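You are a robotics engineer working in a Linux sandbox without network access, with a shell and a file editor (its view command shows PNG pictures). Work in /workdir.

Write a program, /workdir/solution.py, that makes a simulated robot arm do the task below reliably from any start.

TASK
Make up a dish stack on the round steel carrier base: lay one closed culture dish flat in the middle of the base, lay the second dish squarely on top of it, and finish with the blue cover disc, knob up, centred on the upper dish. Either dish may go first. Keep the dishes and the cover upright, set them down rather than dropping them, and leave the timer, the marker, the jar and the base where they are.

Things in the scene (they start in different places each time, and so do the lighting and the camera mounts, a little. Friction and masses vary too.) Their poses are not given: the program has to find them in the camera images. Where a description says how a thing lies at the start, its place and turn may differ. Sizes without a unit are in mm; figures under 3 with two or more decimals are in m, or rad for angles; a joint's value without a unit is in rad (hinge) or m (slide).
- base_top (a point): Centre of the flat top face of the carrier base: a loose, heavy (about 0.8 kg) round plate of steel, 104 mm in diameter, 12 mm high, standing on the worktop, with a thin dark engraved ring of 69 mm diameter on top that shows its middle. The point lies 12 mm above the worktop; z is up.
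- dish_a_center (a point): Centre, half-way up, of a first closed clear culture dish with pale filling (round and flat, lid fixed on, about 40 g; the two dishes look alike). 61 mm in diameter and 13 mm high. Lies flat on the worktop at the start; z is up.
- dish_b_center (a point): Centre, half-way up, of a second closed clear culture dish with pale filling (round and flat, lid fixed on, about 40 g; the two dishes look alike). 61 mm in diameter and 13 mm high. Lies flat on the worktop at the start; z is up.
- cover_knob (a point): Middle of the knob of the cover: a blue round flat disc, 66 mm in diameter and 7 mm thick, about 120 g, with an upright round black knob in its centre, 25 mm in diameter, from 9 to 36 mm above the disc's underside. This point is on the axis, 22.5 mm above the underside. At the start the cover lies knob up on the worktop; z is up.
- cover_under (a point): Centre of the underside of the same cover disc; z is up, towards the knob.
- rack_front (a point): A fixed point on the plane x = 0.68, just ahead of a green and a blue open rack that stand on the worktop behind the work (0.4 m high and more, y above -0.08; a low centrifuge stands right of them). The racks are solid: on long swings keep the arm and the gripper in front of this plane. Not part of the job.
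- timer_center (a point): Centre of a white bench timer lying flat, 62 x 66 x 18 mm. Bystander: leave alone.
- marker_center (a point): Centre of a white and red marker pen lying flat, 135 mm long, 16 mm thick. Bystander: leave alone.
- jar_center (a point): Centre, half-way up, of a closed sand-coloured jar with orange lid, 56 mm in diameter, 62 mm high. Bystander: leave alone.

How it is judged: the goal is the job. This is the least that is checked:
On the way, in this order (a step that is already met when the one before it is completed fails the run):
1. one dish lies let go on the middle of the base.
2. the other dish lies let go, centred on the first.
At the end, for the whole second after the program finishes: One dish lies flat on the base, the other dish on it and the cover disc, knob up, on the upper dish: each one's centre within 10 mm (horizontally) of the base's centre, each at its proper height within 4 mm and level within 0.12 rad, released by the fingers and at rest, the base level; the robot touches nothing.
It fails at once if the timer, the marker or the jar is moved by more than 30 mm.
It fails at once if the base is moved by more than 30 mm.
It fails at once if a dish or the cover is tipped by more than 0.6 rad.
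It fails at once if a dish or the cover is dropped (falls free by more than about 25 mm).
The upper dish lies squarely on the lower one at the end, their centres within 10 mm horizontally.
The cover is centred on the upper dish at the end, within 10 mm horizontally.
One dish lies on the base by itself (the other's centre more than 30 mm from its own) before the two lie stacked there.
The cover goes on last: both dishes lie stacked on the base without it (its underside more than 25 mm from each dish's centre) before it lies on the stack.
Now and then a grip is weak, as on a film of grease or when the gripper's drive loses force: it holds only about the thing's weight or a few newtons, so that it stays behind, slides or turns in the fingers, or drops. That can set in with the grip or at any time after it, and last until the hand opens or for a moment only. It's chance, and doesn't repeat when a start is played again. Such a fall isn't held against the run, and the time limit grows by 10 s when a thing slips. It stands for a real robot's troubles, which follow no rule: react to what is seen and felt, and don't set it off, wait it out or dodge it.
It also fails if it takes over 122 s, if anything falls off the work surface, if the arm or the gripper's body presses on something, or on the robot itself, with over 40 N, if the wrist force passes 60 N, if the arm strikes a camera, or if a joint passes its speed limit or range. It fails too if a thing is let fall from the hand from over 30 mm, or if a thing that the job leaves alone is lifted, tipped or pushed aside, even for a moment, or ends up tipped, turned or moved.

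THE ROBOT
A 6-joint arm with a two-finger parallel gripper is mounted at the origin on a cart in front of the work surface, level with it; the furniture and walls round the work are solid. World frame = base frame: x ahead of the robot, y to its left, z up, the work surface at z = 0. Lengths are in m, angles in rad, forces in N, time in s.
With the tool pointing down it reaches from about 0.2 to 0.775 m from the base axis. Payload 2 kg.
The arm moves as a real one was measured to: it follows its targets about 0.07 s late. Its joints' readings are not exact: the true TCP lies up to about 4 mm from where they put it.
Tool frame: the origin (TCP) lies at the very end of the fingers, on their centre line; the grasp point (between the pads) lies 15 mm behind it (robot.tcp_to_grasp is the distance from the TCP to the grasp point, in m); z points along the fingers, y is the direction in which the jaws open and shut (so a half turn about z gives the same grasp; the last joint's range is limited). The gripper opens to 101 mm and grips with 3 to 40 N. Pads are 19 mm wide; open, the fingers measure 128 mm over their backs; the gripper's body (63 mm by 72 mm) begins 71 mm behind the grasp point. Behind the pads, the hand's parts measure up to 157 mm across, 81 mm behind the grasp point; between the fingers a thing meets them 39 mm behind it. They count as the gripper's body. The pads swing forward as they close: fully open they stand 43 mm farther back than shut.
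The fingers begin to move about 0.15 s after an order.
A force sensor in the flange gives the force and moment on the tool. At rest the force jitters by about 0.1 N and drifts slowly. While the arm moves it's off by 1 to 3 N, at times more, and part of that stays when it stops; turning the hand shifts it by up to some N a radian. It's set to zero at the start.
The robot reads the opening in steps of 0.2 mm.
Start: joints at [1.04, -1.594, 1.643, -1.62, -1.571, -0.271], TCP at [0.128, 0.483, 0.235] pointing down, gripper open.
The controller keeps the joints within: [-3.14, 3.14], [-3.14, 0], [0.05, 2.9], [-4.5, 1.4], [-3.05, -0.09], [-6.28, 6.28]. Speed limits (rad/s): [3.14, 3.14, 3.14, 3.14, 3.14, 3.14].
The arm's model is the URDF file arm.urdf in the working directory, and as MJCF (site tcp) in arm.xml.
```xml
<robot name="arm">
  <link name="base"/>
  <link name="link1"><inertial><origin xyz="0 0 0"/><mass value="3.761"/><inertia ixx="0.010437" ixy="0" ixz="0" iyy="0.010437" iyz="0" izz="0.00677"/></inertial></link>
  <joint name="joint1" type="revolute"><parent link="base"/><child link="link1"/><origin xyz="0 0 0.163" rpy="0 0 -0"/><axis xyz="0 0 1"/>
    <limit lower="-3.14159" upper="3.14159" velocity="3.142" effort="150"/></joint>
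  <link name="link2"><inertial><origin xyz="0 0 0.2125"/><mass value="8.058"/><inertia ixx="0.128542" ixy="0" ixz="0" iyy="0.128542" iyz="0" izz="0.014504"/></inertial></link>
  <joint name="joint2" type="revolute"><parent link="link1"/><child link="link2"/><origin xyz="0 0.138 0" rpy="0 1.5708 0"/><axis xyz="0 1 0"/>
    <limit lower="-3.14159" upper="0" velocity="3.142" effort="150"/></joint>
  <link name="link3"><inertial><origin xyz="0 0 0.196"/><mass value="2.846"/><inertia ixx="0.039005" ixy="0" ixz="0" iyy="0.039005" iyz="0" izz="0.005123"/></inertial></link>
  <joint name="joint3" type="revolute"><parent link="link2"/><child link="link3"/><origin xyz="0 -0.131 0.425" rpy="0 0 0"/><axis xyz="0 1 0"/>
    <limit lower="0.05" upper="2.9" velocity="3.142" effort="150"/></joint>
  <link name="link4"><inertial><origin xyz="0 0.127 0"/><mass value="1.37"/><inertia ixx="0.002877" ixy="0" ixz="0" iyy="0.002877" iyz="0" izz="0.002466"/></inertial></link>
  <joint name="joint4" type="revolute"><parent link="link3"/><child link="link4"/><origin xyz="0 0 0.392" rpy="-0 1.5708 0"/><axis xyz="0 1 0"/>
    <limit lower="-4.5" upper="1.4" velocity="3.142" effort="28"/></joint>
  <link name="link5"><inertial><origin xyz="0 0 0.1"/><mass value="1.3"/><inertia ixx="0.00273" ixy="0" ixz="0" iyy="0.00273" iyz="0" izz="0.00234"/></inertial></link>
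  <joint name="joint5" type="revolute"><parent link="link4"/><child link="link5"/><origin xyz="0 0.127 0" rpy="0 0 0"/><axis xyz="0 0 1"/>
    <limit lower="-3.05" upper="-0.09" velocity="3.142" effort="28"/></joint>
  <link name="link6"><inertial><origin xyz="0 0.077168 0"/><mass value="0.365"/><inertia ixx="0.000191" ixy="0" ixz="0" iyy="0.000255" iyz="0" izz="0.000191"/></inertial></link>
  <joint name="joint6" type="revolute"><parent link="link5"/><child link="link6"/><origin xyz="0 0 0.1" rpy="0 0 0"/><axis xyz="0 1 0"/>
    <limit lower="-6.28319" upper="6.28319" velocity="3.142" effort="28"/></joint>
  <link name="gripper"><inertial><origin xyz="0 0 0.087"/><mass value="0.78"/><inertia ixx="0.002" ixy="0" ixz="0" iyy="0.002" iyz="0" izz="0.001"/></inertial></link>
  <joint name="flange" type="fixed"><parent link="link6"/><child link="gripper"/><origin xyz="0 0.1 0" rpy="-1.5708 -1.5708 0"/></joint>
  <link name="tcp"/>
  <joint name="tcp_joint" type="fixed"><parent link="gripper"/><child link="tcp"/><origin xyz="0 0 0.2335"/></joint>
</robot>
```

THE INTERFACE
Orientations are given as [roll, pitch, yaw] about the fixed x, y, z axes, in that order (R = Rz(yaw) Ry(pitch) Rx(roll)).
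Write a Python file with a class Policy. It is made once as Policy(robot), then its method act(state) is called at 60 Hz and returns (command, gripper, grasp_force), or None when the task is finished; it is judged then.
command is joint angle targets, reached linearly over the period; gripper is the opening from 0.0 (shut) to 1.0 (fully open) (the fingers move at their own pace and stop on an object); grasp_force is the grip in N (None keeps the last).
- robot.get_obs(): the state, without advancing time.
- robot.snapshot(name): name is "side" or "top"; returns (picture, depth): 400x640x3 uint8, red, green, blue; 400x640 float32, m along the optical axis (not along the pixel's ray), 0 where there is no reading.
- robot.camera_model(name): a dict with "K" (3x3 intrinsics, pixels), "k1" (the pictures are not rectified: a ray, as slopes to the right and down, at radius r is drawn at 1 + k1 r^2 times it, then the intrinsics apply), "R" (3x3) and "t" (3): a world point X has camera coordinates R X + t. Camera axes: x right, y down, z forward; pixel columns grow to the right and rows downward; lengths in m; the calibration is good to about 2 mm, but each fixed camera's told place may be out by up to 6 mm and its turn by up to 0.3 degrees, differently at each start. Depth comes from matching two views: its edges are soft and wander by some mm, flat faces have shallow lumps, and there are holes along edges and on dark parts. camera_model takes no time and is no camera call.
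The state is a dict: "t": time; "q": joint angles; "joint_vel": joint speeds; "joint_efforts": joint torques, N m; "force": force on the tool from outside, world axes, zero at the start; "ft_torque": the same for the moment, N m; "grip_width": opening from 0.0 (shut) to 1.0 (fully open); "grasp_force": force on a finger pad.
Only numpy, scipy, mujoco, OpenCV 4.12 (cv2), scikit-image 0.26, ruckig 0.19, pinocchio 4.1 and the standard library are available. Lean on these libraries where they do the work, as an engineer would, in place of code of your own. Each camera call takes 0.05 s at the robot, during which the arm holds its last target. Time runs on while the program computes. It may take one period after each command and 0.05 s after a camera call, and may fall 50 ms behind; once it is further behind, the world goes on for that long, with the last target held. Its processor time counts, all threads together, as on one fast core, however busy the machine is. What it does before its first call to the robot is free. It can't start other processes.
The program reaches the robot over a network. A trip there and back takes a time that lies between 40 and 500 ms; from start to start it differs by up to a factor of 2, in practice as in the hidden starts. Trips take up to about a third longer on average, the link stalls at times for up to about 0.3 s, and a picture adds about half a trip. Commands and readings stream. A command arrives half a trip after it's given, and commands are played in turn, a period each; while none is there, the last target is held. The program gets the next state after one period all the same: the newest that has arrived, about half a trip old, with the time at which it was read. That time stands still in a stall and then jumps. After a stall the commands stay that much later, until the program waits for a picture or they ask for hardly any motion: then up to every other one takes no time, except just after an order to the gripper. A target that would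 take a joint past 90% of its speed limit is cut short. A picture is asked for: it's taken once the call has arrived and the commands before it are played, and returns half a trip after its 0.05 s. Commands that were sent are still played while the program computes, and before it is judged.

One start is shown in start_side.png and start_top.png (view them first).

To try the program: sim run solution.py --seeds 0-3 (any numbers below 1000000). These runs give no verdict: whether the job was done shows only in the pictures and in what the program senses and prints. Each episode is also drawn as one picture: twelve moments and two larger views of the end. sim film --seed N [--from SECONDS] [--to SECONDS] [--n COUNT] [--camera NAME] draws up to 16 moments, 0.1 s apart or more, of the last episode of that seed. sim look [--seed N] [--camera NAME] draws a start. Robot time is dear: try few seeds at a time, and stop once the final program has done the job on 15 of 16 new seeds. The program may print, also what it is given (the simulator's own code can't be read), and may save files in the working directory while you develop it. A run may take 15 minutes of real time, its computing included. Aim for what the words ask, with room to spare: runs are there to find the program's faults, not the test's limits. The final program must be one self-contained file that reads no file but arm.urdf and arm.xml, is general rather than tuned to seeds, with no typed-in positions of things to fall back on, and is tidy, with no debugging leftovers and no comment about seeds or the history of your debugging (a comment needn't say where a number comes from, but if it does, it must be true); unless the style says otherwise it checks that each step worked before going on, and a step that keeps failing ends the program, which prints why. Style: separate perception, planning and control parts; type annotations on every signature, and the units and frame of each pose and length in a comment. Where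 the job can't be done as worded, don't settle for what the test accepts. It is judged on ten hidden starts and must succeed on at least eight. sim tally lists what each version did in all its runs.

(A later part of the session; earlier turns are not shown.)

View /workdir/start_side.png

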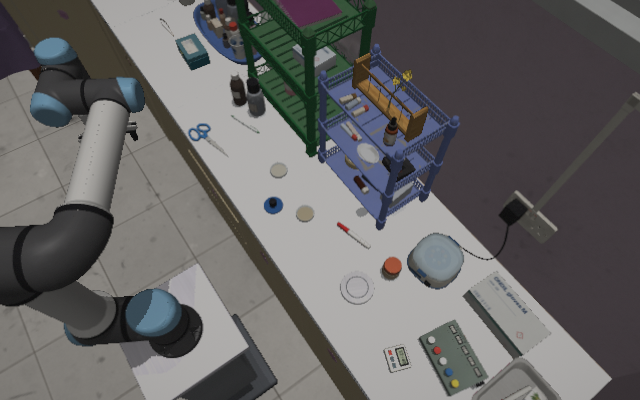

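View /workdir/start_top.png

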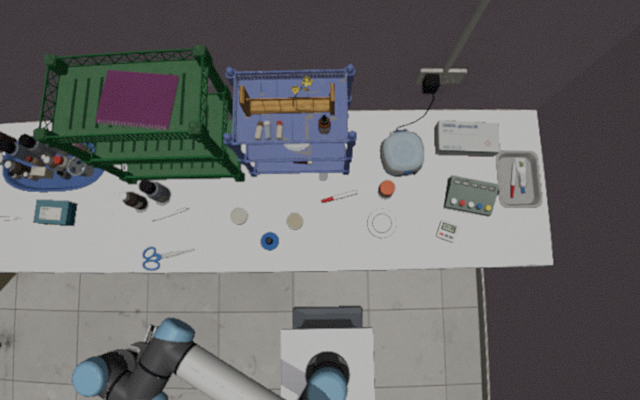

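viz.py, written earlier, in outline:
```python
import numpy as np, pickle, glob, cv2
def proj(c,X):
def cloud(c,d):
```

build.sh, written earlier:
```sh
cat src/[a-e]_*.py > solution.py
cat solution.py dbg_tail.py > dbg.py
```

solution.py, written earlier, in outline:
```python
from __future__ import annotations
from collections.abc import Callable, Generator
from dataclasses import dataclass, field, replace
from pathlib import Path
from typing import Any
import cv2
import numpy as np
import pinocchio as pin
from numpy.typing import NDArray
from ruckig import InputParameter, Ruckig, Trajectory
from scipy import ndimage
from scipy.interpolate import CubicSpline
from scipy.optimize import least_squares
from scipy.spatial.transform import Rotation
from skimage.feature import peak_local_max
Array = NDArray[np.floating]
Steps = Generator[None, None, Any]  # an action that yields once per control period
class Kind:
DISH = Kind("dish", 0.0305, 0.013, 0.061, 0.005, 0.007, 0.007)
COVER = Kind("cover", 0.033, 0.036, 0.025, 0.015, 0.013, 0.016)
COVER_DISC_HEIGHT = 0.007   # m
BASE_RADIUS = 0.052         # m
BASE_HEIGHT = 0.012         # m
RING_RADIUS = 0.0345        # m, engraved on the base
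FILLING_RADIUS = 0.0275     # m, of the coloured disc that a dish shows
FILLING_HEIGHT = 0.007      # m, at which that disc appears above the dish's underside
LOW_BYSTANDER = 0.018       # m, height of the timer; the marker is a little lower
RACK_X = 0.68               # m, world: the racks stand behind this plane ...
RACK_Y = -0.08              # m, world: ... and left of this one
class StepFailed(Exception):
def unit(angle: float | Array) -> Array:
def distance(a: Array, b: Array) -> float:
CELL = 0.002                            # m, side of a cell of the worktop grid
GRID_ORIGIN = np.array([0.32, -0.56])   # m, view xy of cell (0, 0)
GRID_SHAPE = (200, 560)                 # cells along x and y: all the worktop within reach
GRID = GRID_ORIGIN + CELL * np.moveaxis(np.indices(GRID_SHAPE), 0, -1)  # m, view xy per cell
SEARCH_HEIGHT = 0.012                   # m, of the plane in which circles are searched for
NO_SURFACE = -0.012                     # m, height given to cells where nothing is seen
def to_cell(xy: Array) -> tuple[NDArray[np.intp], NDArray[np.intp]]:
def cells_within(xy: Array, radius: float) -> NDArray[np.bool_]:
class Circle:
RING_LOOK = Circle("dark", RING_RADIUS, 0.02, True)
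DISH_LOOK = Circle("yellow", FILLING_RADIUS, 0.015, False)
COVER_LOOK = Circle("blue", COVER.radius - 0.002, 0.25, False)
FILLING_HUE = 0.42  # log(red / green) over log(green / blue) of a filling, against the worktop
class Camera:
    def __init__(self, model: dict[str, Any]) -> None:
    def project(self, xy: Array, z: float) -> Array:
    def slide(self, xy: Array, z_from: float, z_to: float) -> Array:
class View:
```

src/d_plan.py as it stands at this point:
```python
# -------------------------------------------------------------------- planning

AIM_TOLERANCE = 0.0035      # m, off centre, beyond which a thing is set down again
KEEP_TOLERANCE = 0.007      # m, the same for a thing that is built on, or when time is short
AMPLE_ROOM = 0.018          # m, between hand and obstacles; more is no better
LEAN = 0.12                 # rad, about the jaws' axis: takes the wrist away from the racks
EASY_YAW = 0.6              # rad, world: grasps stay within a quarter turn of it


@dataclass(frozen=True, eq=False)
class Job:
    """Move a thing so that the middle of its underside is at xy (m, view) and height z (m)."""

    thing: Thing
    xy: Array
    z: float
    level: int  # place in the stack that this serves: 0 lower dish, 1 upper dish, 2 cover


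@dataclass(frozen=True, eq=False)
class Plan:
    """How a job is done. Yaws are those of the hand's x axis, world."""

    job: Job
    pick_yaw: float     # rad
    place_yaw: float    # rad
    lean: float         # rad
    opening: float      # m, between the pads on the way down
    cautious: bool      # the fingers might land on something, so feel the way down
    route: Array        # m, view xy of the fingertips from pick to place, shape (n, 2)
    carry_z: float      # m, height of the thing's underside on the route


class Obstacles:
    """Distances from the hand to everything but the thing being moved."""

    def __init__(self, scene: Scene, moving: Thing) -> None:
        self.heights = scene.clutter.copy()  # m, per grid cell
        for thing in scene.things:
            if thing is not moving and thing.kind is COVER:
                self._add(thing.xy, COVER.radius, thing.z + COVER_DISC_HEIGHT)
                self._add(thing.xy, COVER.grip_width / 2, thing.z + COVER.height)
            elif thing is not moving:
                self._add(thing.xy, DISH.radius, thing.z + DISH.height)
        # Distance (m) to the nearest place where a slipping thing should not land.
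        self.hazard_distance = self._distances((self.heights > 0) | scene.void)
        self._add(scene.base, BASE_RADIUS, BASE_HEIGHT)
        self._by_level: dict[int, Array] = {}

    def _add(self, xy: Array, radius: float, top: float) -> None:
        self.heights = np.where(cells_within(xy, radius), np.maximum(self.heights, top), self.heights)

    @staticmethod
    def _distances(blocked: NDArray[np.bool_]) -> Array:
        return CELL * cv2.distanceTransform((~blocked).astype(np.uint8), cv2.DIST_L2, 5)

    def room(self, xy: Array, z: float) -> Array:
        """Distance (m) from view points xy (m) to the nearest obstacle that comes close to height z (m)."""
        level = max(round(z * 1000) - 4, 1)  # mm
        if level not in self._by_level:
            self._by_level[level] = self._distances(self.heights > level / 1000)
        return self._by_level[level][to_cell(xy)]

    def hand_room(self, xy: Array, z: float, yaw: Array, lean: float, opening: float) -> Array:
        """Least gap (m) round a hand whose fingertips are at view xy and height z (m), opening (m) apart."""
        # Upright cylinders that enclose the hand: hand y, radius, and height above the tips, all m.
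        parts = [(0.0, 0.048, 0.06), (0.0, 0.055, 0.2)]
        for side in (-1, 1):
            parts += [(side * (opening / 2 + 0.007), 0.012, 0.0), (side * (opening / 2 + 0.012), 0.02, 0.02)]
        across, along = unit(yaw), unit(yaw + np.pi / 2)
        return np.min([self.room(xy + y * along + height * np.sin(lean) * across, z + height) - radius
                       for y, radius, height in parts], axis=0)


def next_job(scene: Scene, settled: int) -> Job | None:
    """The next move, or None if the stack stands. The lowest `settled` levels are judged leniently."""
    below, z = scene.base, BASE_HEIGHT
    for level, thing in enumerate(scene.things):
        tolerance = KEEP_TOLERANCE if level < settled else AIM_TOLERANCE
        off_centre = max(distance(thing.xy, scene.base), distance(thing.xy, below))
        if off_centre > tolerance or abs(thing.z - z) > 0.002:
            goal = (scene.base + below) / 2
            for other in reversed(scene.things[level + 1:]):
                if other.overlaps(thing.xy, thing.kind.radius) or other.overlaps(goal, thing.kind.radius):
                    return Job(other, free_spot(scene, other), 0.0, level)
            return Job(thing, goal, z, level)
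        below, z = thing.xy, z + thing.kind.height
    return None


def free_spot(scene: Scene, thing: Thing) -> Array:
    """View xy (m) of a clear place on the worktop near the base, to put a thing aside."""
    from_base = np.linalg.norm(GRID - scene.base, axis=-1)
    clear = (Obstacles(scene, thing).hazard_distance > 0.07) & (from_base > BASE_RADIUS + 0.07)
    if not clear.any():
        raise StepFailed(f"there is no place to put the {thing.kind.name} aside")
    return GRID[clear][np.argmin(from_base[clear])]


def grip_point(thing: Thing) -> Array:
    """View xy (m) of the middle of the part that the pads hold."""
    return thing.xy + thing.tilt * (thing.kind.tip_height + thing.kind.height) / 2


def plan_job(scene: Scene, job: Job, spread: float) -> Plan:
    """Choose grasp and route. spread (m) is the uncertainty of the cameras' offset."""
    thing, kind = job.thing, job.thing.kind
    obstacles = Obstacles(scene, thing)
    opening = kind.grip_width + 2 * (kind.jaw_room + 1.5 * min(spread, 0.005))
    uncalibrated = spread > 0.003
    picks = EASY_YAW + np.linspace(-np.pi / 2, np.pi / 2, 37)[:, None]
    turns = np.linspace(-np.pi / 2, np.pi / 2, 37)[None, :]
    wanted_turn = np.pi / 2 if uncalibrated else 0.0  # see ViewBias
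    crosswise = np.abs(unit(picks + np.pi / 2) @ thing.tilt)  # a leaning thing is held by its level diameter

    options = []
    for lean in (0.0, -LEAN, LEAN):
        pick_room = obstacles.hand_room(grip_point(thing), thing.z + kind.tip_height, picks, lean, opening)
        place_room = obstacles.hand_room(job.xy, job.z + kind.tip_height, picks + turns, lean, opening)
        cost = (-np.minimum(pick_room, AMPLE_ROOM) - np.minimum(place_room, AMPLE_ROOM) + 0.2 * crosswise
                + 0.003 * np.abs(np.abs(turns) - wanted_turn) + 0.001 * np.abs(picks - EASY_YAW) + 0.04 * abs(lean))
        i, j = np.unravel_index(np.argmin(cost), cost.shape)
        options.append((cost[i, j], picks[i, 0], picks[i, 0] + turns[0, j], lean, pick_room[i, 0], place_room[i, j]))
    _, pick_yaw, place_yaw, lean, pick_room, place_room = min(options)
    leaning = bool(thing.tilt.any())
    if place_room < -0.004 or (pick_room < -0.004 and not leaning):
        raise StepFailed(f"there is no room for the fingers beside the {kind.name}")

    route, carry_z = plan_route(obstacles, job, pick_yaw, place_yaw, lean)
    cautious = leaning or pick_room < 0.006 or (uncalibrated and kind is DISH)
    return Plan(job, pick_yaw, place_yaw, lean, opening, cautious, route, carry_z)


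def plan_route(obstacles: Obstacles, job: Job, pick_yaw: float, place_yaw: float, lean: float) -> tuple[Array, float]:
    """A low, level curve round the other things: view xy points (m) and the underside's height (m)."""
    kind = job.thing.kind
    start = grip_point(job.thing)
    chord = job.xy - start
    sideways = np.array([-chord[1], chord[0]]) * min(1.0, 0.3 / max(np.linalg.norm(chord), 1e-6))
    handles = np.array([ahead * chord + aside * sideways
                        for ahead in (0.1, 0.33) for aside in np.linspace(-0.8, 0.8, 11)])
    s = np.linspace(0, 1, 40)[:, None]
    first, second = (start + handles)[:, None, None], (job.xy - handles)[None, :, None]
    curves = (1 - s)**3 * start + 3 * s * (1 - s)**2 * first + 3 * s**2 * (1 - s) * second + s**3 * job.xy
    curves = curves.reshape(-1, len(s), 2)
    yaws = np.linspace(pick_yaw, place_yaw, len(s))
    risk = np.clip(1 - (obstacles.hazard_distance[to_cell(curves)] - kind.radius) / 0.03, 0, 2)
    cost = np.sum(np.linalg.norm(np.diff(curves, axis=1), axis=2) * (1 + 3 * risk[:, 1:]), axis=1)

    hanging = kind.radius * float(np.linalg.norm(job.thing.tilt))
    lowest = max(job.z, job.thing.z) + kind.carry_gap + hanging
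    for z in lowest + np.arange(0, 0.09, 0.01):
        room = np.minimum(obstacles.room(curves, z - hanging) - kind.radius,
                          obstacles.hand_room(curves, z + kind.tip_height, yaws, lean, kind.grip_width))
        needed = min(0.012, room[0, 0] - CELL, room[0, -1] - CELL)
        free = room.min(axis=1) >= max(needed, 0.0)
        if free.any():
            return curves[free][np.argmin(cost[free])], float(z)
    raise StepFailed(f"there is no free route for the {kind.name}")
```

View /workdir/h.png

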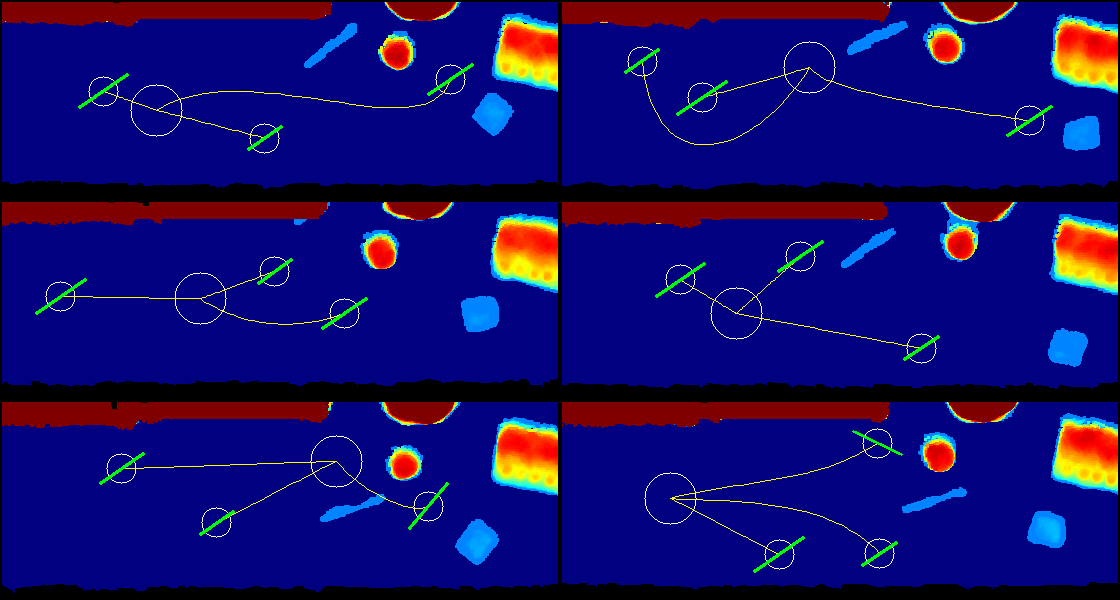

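```bash
cd /workdir; sed -i 's/parts = \[(0.0, 0.048, 0.06), (0.0, 0.055, 0.2)\]/parts = [(0.0, 0.042, 0.06), (0.0, 0.05, 0.2)]/; s/Upright cylinders that enclose the hand/Upright cylinders that stand for the hand/' src/d_plan.py; sh build.sh; sim run dbg.py --seeds 0-1
```

```text
seed 0: ran (44.02 s, 0.97 s of it while the program computed)
  peaks (forces smoothed over 0.04 s; joint_speed as a share of its limit): {'wrist_N': 19.23, 'joint_speed': 0.63}
  printed:
       PLAN dish [559.1 317.8] 0.0 [0. 0.] -> [492.2 206.1] 12 yaw 0.60 -0.97 lean 0.00 open 90 caut 1 carry 19 spread 5.0 b [0. 0.]
         creep 3.7-7.8 touched False above floor 0.3 w 90.0 F 0.0
         creep 11.1-13.6 touched True above floor 2.0 w 59.9 F 13.5
     17.1 s  the dish lies 1.6 mm from where it was meant to
       PLAN dish [605.3  78.4] 0.0 [0. 0.] -> [492.4 205.3] 25 yaw 0.60 0.60 lean 0.00 open 80 caut 0 carry 32 spread 1.5 b [-0.1  1. ]
         creep 23.1-26.0 touched True above floor 0.8 w 59.7 F 14.5
     29.6 s  the dish lies 1.8 mm from where it was meant to
       PLAN cover [ 422.3 -164.4] 0.0 [0. 0.] -> [492.9 206.3] 38 yaw 0.60 0.60 lean 0.00 open 54 caut 0 carry 54 spread 0.9 b [0.2 0.8]
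         creep 36.9-39.2 touched True above floor 3.2 w 24.1 F 11.2
     42.5 s  the cover lies 1.1 mm from where it was meant to
     42.5 s  the stack stands; seen 1.6, 1.5, 1.8 mm off the base's centre, from the bottom up
    data/r218008_1874.pk
seed 1: ran (47.24 s, 1.03 s of it while the program computed)
  peaks (forces smoothed over 0.04 s; joint_speed as a share of its limit): {'wrist_N': 15.63, 'joint_speed': 0.63}
  printed:
       PLAN dish [523.2 274.7] 0.0 [0. 0.] -> [584.1  59.1] 12 yaw 0.60 -0.97 lean 0.00 open 90 caut 1 carry 19 spread 5.0 b [0. 0.]
         creep 4.1-8.6 touched False above floor 0.4 w 90.0 F 0.0
         creep 12.2-14.8 touched True above floor 2.7 w 59.7 F 13.6
     18.7 s  the dish lies 2.2 mm from where it was meant to
       PLAN dish [ 476.9 -379.3] 0.0 [0. 0.] -> [583.4  58.3] 25 yaw 0.60 0.60 lean 0.00 open 80 caut 0 carry 32 spread 1.8 b [ 2.5 -0.1]
         creep 27.0-28.5 touched True above floor 6.3 w 59.2 F 19.7
     32.3 s  the dish lies 0.9 mm from where it was meant to
       PLAN cover [596.5 395. ] 0.0 [0. 0.] -> [584.   58.4] 38 yaw 0.60 0.60 lean 0.00 open 54 caut 0 carry 54 spread 0.9 b [2.  0.4]
         creep 39.1-41.9 touched True above floor 1.8 w 24.4 F 11.3
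     45.7 s  the cover lies 1.0 mm from where it was meant to
     45.7 s  the stack stands; seen 2.2, 1.5, 1.1 mm off the base's centre, from the bottom up
    data/r218010_1875.pk
seed 0 drawn, picture: /workdir/pics/film_9_0.png
seed 1 drawn, picture: /workdir/pics/film_9_1.png
2 run
```

View /workdir/pics/film_9_1.png

```bash
cd /workdir; cat > pl.py <<'E'
import sys,pickle,numpy as np
np.set_printoptions(suppress=True,linewidth=200)
d=pickle.load(open(sys.argv[1],'rb')); L=d['log'].copy(); L[:,[1,2,3,7,9]]*=1e3
a,b=float(sys.argv[2]),float(sys.argv[3]); print(L[(L[:,0]>a)&(L[:,0]<b)][::int(sys.argv[4])].round(2))
E
python pl.py data/r218010_1875.pk 21 29.5 6
cat > crop.py <<'E'
import sys
from viz import *
from solution import *
rows=[]
for f in sys.argv[1:]:
    d=pickle.load(open(f,'rb')); S=d['shots']
    class R:
        i=0
        def camera_model(s,n): return d['cam'][n]
        def snapshot(s,n): s.i+=1; return S[s.i-1][1]
    b=Observer(R()).look(None,None).base
    for n in('top','side'):
        t=[]
        for m,(im,_) in S[4:][:14]:
            if m!=n: continue
            o=ortho(d['cam'][n],im.astype('f4'),res=.0007,xr=(b[0]-.07,b[0]+.07),yr=(b[1]-.07,b[1]+.07))[:199,:199]
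            L=np.log(np.maximum(o,1)+4); y=L[...,1]-L[...,2]; y=(y-np.median(y[:20]))*900+60
            t+= [np.clip(o,0,255).astype('u1'),np.dstack([np.clip(y,0,255).astype('u1')]*3)]
        r=np.hstack(t)[:,:1990]; rows.append(np.pad(r,((0,0),(0,1990-r.shape[1]),(0,0))))
cv2.imwrite('o.png',np.vstack(rows)[...,::-1])
E
python crop.py data/r*.pk
```

View /workdir/o.png

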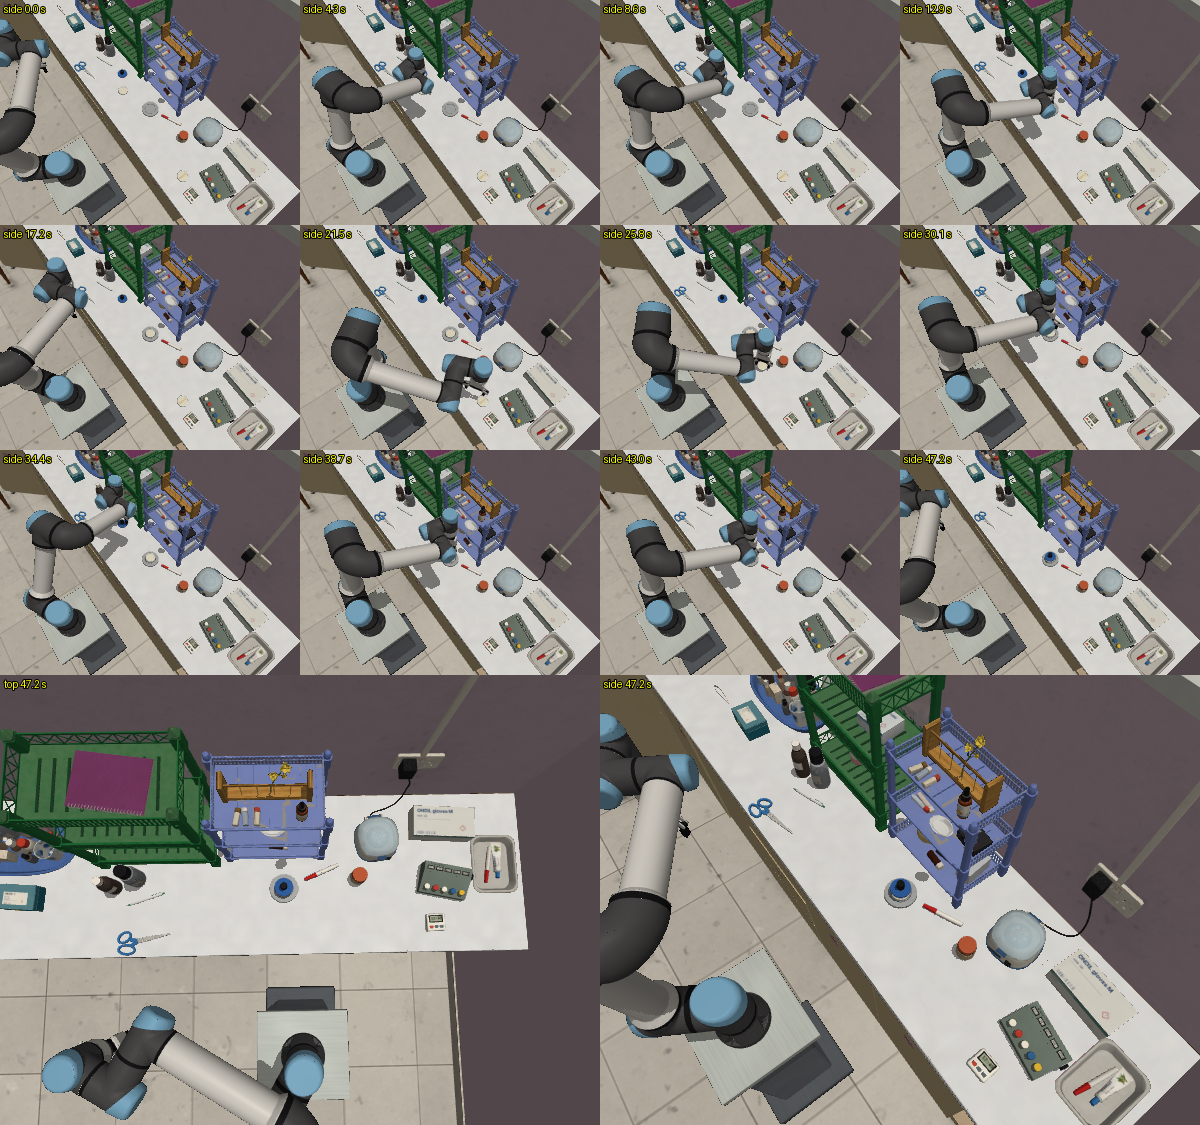

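```text
[[  21.01  385.21 -147.34  128.39   -3.79    1.66    0.74   80.31    0.     80.25]
 [  21.11  399.7  -183.09  122.33   -4.19    0.93    0.23   80.31    0.     80.25]
 [  21.21  414.25 -218.81  116.29   -4.79   -0.21   -0.52   80.31    0.     80.25]
 [  21.31  428.76 -254.55  110.23   -3.67   -0.27   -0.26   80.31    0.     80.25]
 [  21.41  443.3  -290.3   104.2    -2.79   -0.7     0.41   80.31    0.     80.25]
 [  21.51  457.4  -325.     98.29   -3.14   -0.96   -1.98   80.31    0.     80.25]
 [  21.61  468.7  -353.22   93.3    -3.58   -1.75   -0.02   80.31    0.     80.25]
 [  21.71  475.86 -371.05   90.1    -2.49   -0.8     0.35   80.31    0.     80.25]
 [  21.81  478.88 -378.44   88.9    -2.34   -0.69    0.55   80.31    0.     80.25]
 [  21.91  479.39 -379.47   88.73   -3.19   -0.05    0.35   80.31    0.     80.25]
 [  22.01  479.64 -379.64   85.56   -1.99   -0.02    1.46   80.31    0.     80.25]
 [  22.11  479.9  -379.88   70.08   -1.95   -0.13    1.68   80.31    0.     80.25]
 [  22.21  479.78 -379.76   41.85   -1.81   -0.17    0.78   80.31    0.     80.25]
 [  22.31  479.39 -379.32   11.6    -1.59   -0.74   -1.98   80.31    0.     80.25]
 [  22.4   479.07 -378.99   -7.2    -3.19   -0.26   -1.77   80.31    0.     79.76]
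 [  22.51  479.15 -379.08  -14.1    -2.56   -0.52    0.43   80.31    0.     77.96]
 [  22.61  479.37 -379.32  -14.22   -2.69    0.21    1.04   80.31    0.     75.08]
 [  22.71  479.44 -379.37  -13.96   -2.49    0.24    0.32   80.31    0.     71.55]
 [  22.81  479.45 -379.4   -13.23   -2.08    0.05    0.5    80.09    0.     67.89]
 [  22.91  479.46 -379.4   -12.06   -1.94    0.17    0.17   78.56    0.     64.62]
 [  23.01  479.46 -379.4   -10.6    -2.75    0.21    0.33   75.92    0.     62.24]
 [  23.11  479.48 -379.41   -9.12   -2.65    0.11   -0.06   72.63    0.     61.08]
 [  23.21  479.46 -379.4    -7.93   -1.75    0.     -0.34   68.9     0.     54.  ]
 [  23.31  479.48 -379.4    -7.06   -2.     -0.75   -0.1    65.61    0.     54.  ]
 [  23.41  479.49 -379.45   -6.52   -1.98   -0.98   -0.07   62.76    0.07   54.  ]
 [  23.51  479.48 -379.44   -6.4    -1.97   -0.35    0.06   61.22    0.06   54.  ]
 [  23.61  479.59 -379.52   -6.2    -2.42    0.09    2.87   59.91   12.06   54.  ]
 [  23.71  479.58 -379.55   -6.18   -2.17    0.      2.67   59.91   12.06   54.  ]
 [  23.81  479.56 -379.54   -6.19   -2.3    -0.      2.85   59.91   12.06   54.  ]
 [  23.91  479.57 -379.5    -6.23   -2.25   -0.05    2.33   59.91   12.04   54.  ]
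 [  24.01  479.39 -379.32   -5.44   -2.46    0.11   -1.22   59.69   13.23   54.  ]
 [  24.11  479.28 -379.2     0.07   -2.41    0.2    -1.15   59.69   13.23   54.  ]
 [  24.21  479.39 -379.29   10.37   -2.43   -0.61   -1.04   59.69   13.23   54.  ]
 [  24.31  479.53 -379.5    20.34   -2.27   -0.78   -0.26   59.69   13.23   54.  ]
 [  24.41  479.6  -379.56   25.13   -2.51    0.19   -1.03   59.69   13.23   54.  ]
 [  24.51  479.53 -379.45   25.65   -2.33    0.     -1.17   59.69   13.23   54.  ]
 [  24.61  479.44 -379.38   25.56   -2.04   -0.28   -0.82   59.69   13.23   54.  ]
 [  24.71  479.42 -379.38   25.52   -2.35   -0.26   -1.25   59.69   13.23   54.  ]
 [  24.81  479.44 -379.03   25.51   -1.89   -0.59   -0.75   59.69   13.23   54.  ]
 [  24.91  479.12 -375.84   25.42   -1.99   -1.25   -1.04   59.69   13.23   54.  ]
 [  25.01  478.73 -366.99   25.43   -1.33   -1.86   -0.58   59.69   13.23   54.  ]
 [  25.11  478.59 -351.78   25.46   -2.01   -1.23    0.49   59.69   13.23   54.  ]
 [  25.21  479.41 -329.87   25.46   -2.38   -1.25   -0.1    59.69   13.23   54.  ]
 [  25.31  481.85 -302.86   25.49   -2.38   -1.16    0.07   59.69   13.23   54.  ]
 [  25.41  485.84 -274.23   25.54   -2.23   -1.19   -0.05   59.69   13.23   54.  ]
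 [  25.51  491.07 -245.2    25.52   -2.21   -0.6    -1.62   59.69   13.23   54.  ]
 [  25.61  497.42 -216.03   25.57   -2.18   -0.96   -0.37   59.69   13.25   54.  ]
 [  25.71  504.63 -186.92   25.57   -1.98   -1.92   -0.72   60.34    2.77   54.  ]
 [  25.81  512.53 -158.2    25.56   -3.33    0.1    -0.91   59.25   19.26   54.  ]
 [  25.91  520.89 -130.05   25.56   -1.81    0.06   -0.94   59.25   19.26   54.  ]
 [  26.01  529.52 -102.79   25.56   -2.81   -0.54   -0.23   59.25   19.26   54.  ]
 [  26.11  538.24  -76.65   25.5    -2.     -0.53   -0.66   59.25   19.26   54.  ]
 [  26.21  546.81  -51.91   25.51   -0.88    0.3    -0.76   59.25   19.26   54.  ]
 [  26.3   554.43  -30.69   25.56   -2.1    -1.03   -0.55   59.25   19.26   54.  ]
 [  26.4   562.2    -9.35   25.54   -3.03   -0.92   -1.43   59.25   19.26   54.  ]
 [  26.51  569.79   11.36   25.52   -2.87    0.03   -1.     59.25   19.26   54.  ]
 [  26.61  575.83   27.85   25.52   -2.12    0.04   -0.92   59.25   19.26   54.  ]
 [  26.71  580.53   41.19   25.53   -3.1    -0.03   -0.21   59.25   19.26   54.  ]
 [  26.81  583.47   50.06   25.53   -2.23   -0.57   -0.13   59.25   19.26   54.  ]
 [  26.91  584.99   55.12   25.49   -2.62   -0.64   -0.5    59.25   19.26   54.  ]
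 [  27.01  585.67   57.56   25.5    -2.59   -0.02   -1.05   59.25   19.26   54.  ]
 [  27.11  585.84   58.28   25.5    -2.29   -1.06   -0.41   59.25   19.26   54.  ]
 [  27.21  585.86   58.27   25.53   -2.26   -1.28   -0.77   59.25   19.26   54.  ]
 [  27.31  585.89   58.25   25.54   -2.17   -1.21   -0.79   59.25   19.26   54.  ]
 [  27.41  585.85   58.24   25.5    -2.36   -0.89   -0.53   59.25   19.26   54.  ]
 [  27.51  585.9    58.28   25.06   -2.28   -1.2    -0.48   59.25   19.26   54.  ]
 [  27.61  585.83   58.29   24.45   -2.38   -0.74   -0.34   59.25   19.26   54.  ]
 [  27.7   585.83   58.27   24.41   -2.49   -0.84   -0.35   59.25   19.26   54.  ]
 [  27.81  585.9    58.25   24.32   -2.63   -0.38    0.17   59.25   19.26   54.  ]
 [  27.91  585.87   58.27   23.61   -2.32   -0.13   -0.9    59.25   19.26   54.  ]
 [  28.01  585.87   58.29   23.37   -2.28   -0.09   -0.42   59.25   19.26   54.  ]
 [  28.11  585.89   58.27   23.34   -2.24   -0.27   -0.28   59.25   19.26   54.  ]
 [  28.21  585.86   58.28   22.84   -1.75    0.1    -0.77   59.25   19.26   54.  ]
 [  28.31  585.9    58.24   22.45   -2.81   -0.3     2.17   59.25   19.46   54.  ]
 [  28.41  585.98   58.23   22.46   -2.46   -0.69    2.39   59.25   19.49   54.  ]
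 [  28.51  586.06   58.25   22.37   -4.1    -0.71    7.48   59.25   19.81   79.  ]
 [  28.61  586.23   58.24   22.23   -5.57   -0.65   12.18   59.47   19.12   79.  ]
 [  28.71  586.32   58.25   22.25   -5.61   -0.37   11.15   59.47   19.06   79.  ]
 [  28.81  586.23   58.25   22.47   -1.26   -0.98    0.66   59.47   18.34   79.  ]
 [  28.91  585.97   58.27   22.46   -2.34   -0.33   -0.71   59.91    7.57   79.  ]
 [  29.01  585.93   58.27   22.41   -2.18    0.16   -0.16   71.76    0.     79.  ]
 [  29.11  585.93   58.25   22.4    -2.02    0.19   -0.6    79.      0.     79.  ]
 [  29.21  585.9    58.26   22.39   -1.8     0.17   -0.57   79.      0.     79.  ]
 [  29.31  585.9    58.27   22.39   -1.99    0.05   -0.45   79.      0.     79.  ]
 [  29.41  585.82   58.29   22.54   -1.98    0.38   -1.3    79.      0.     79.  ]]
```

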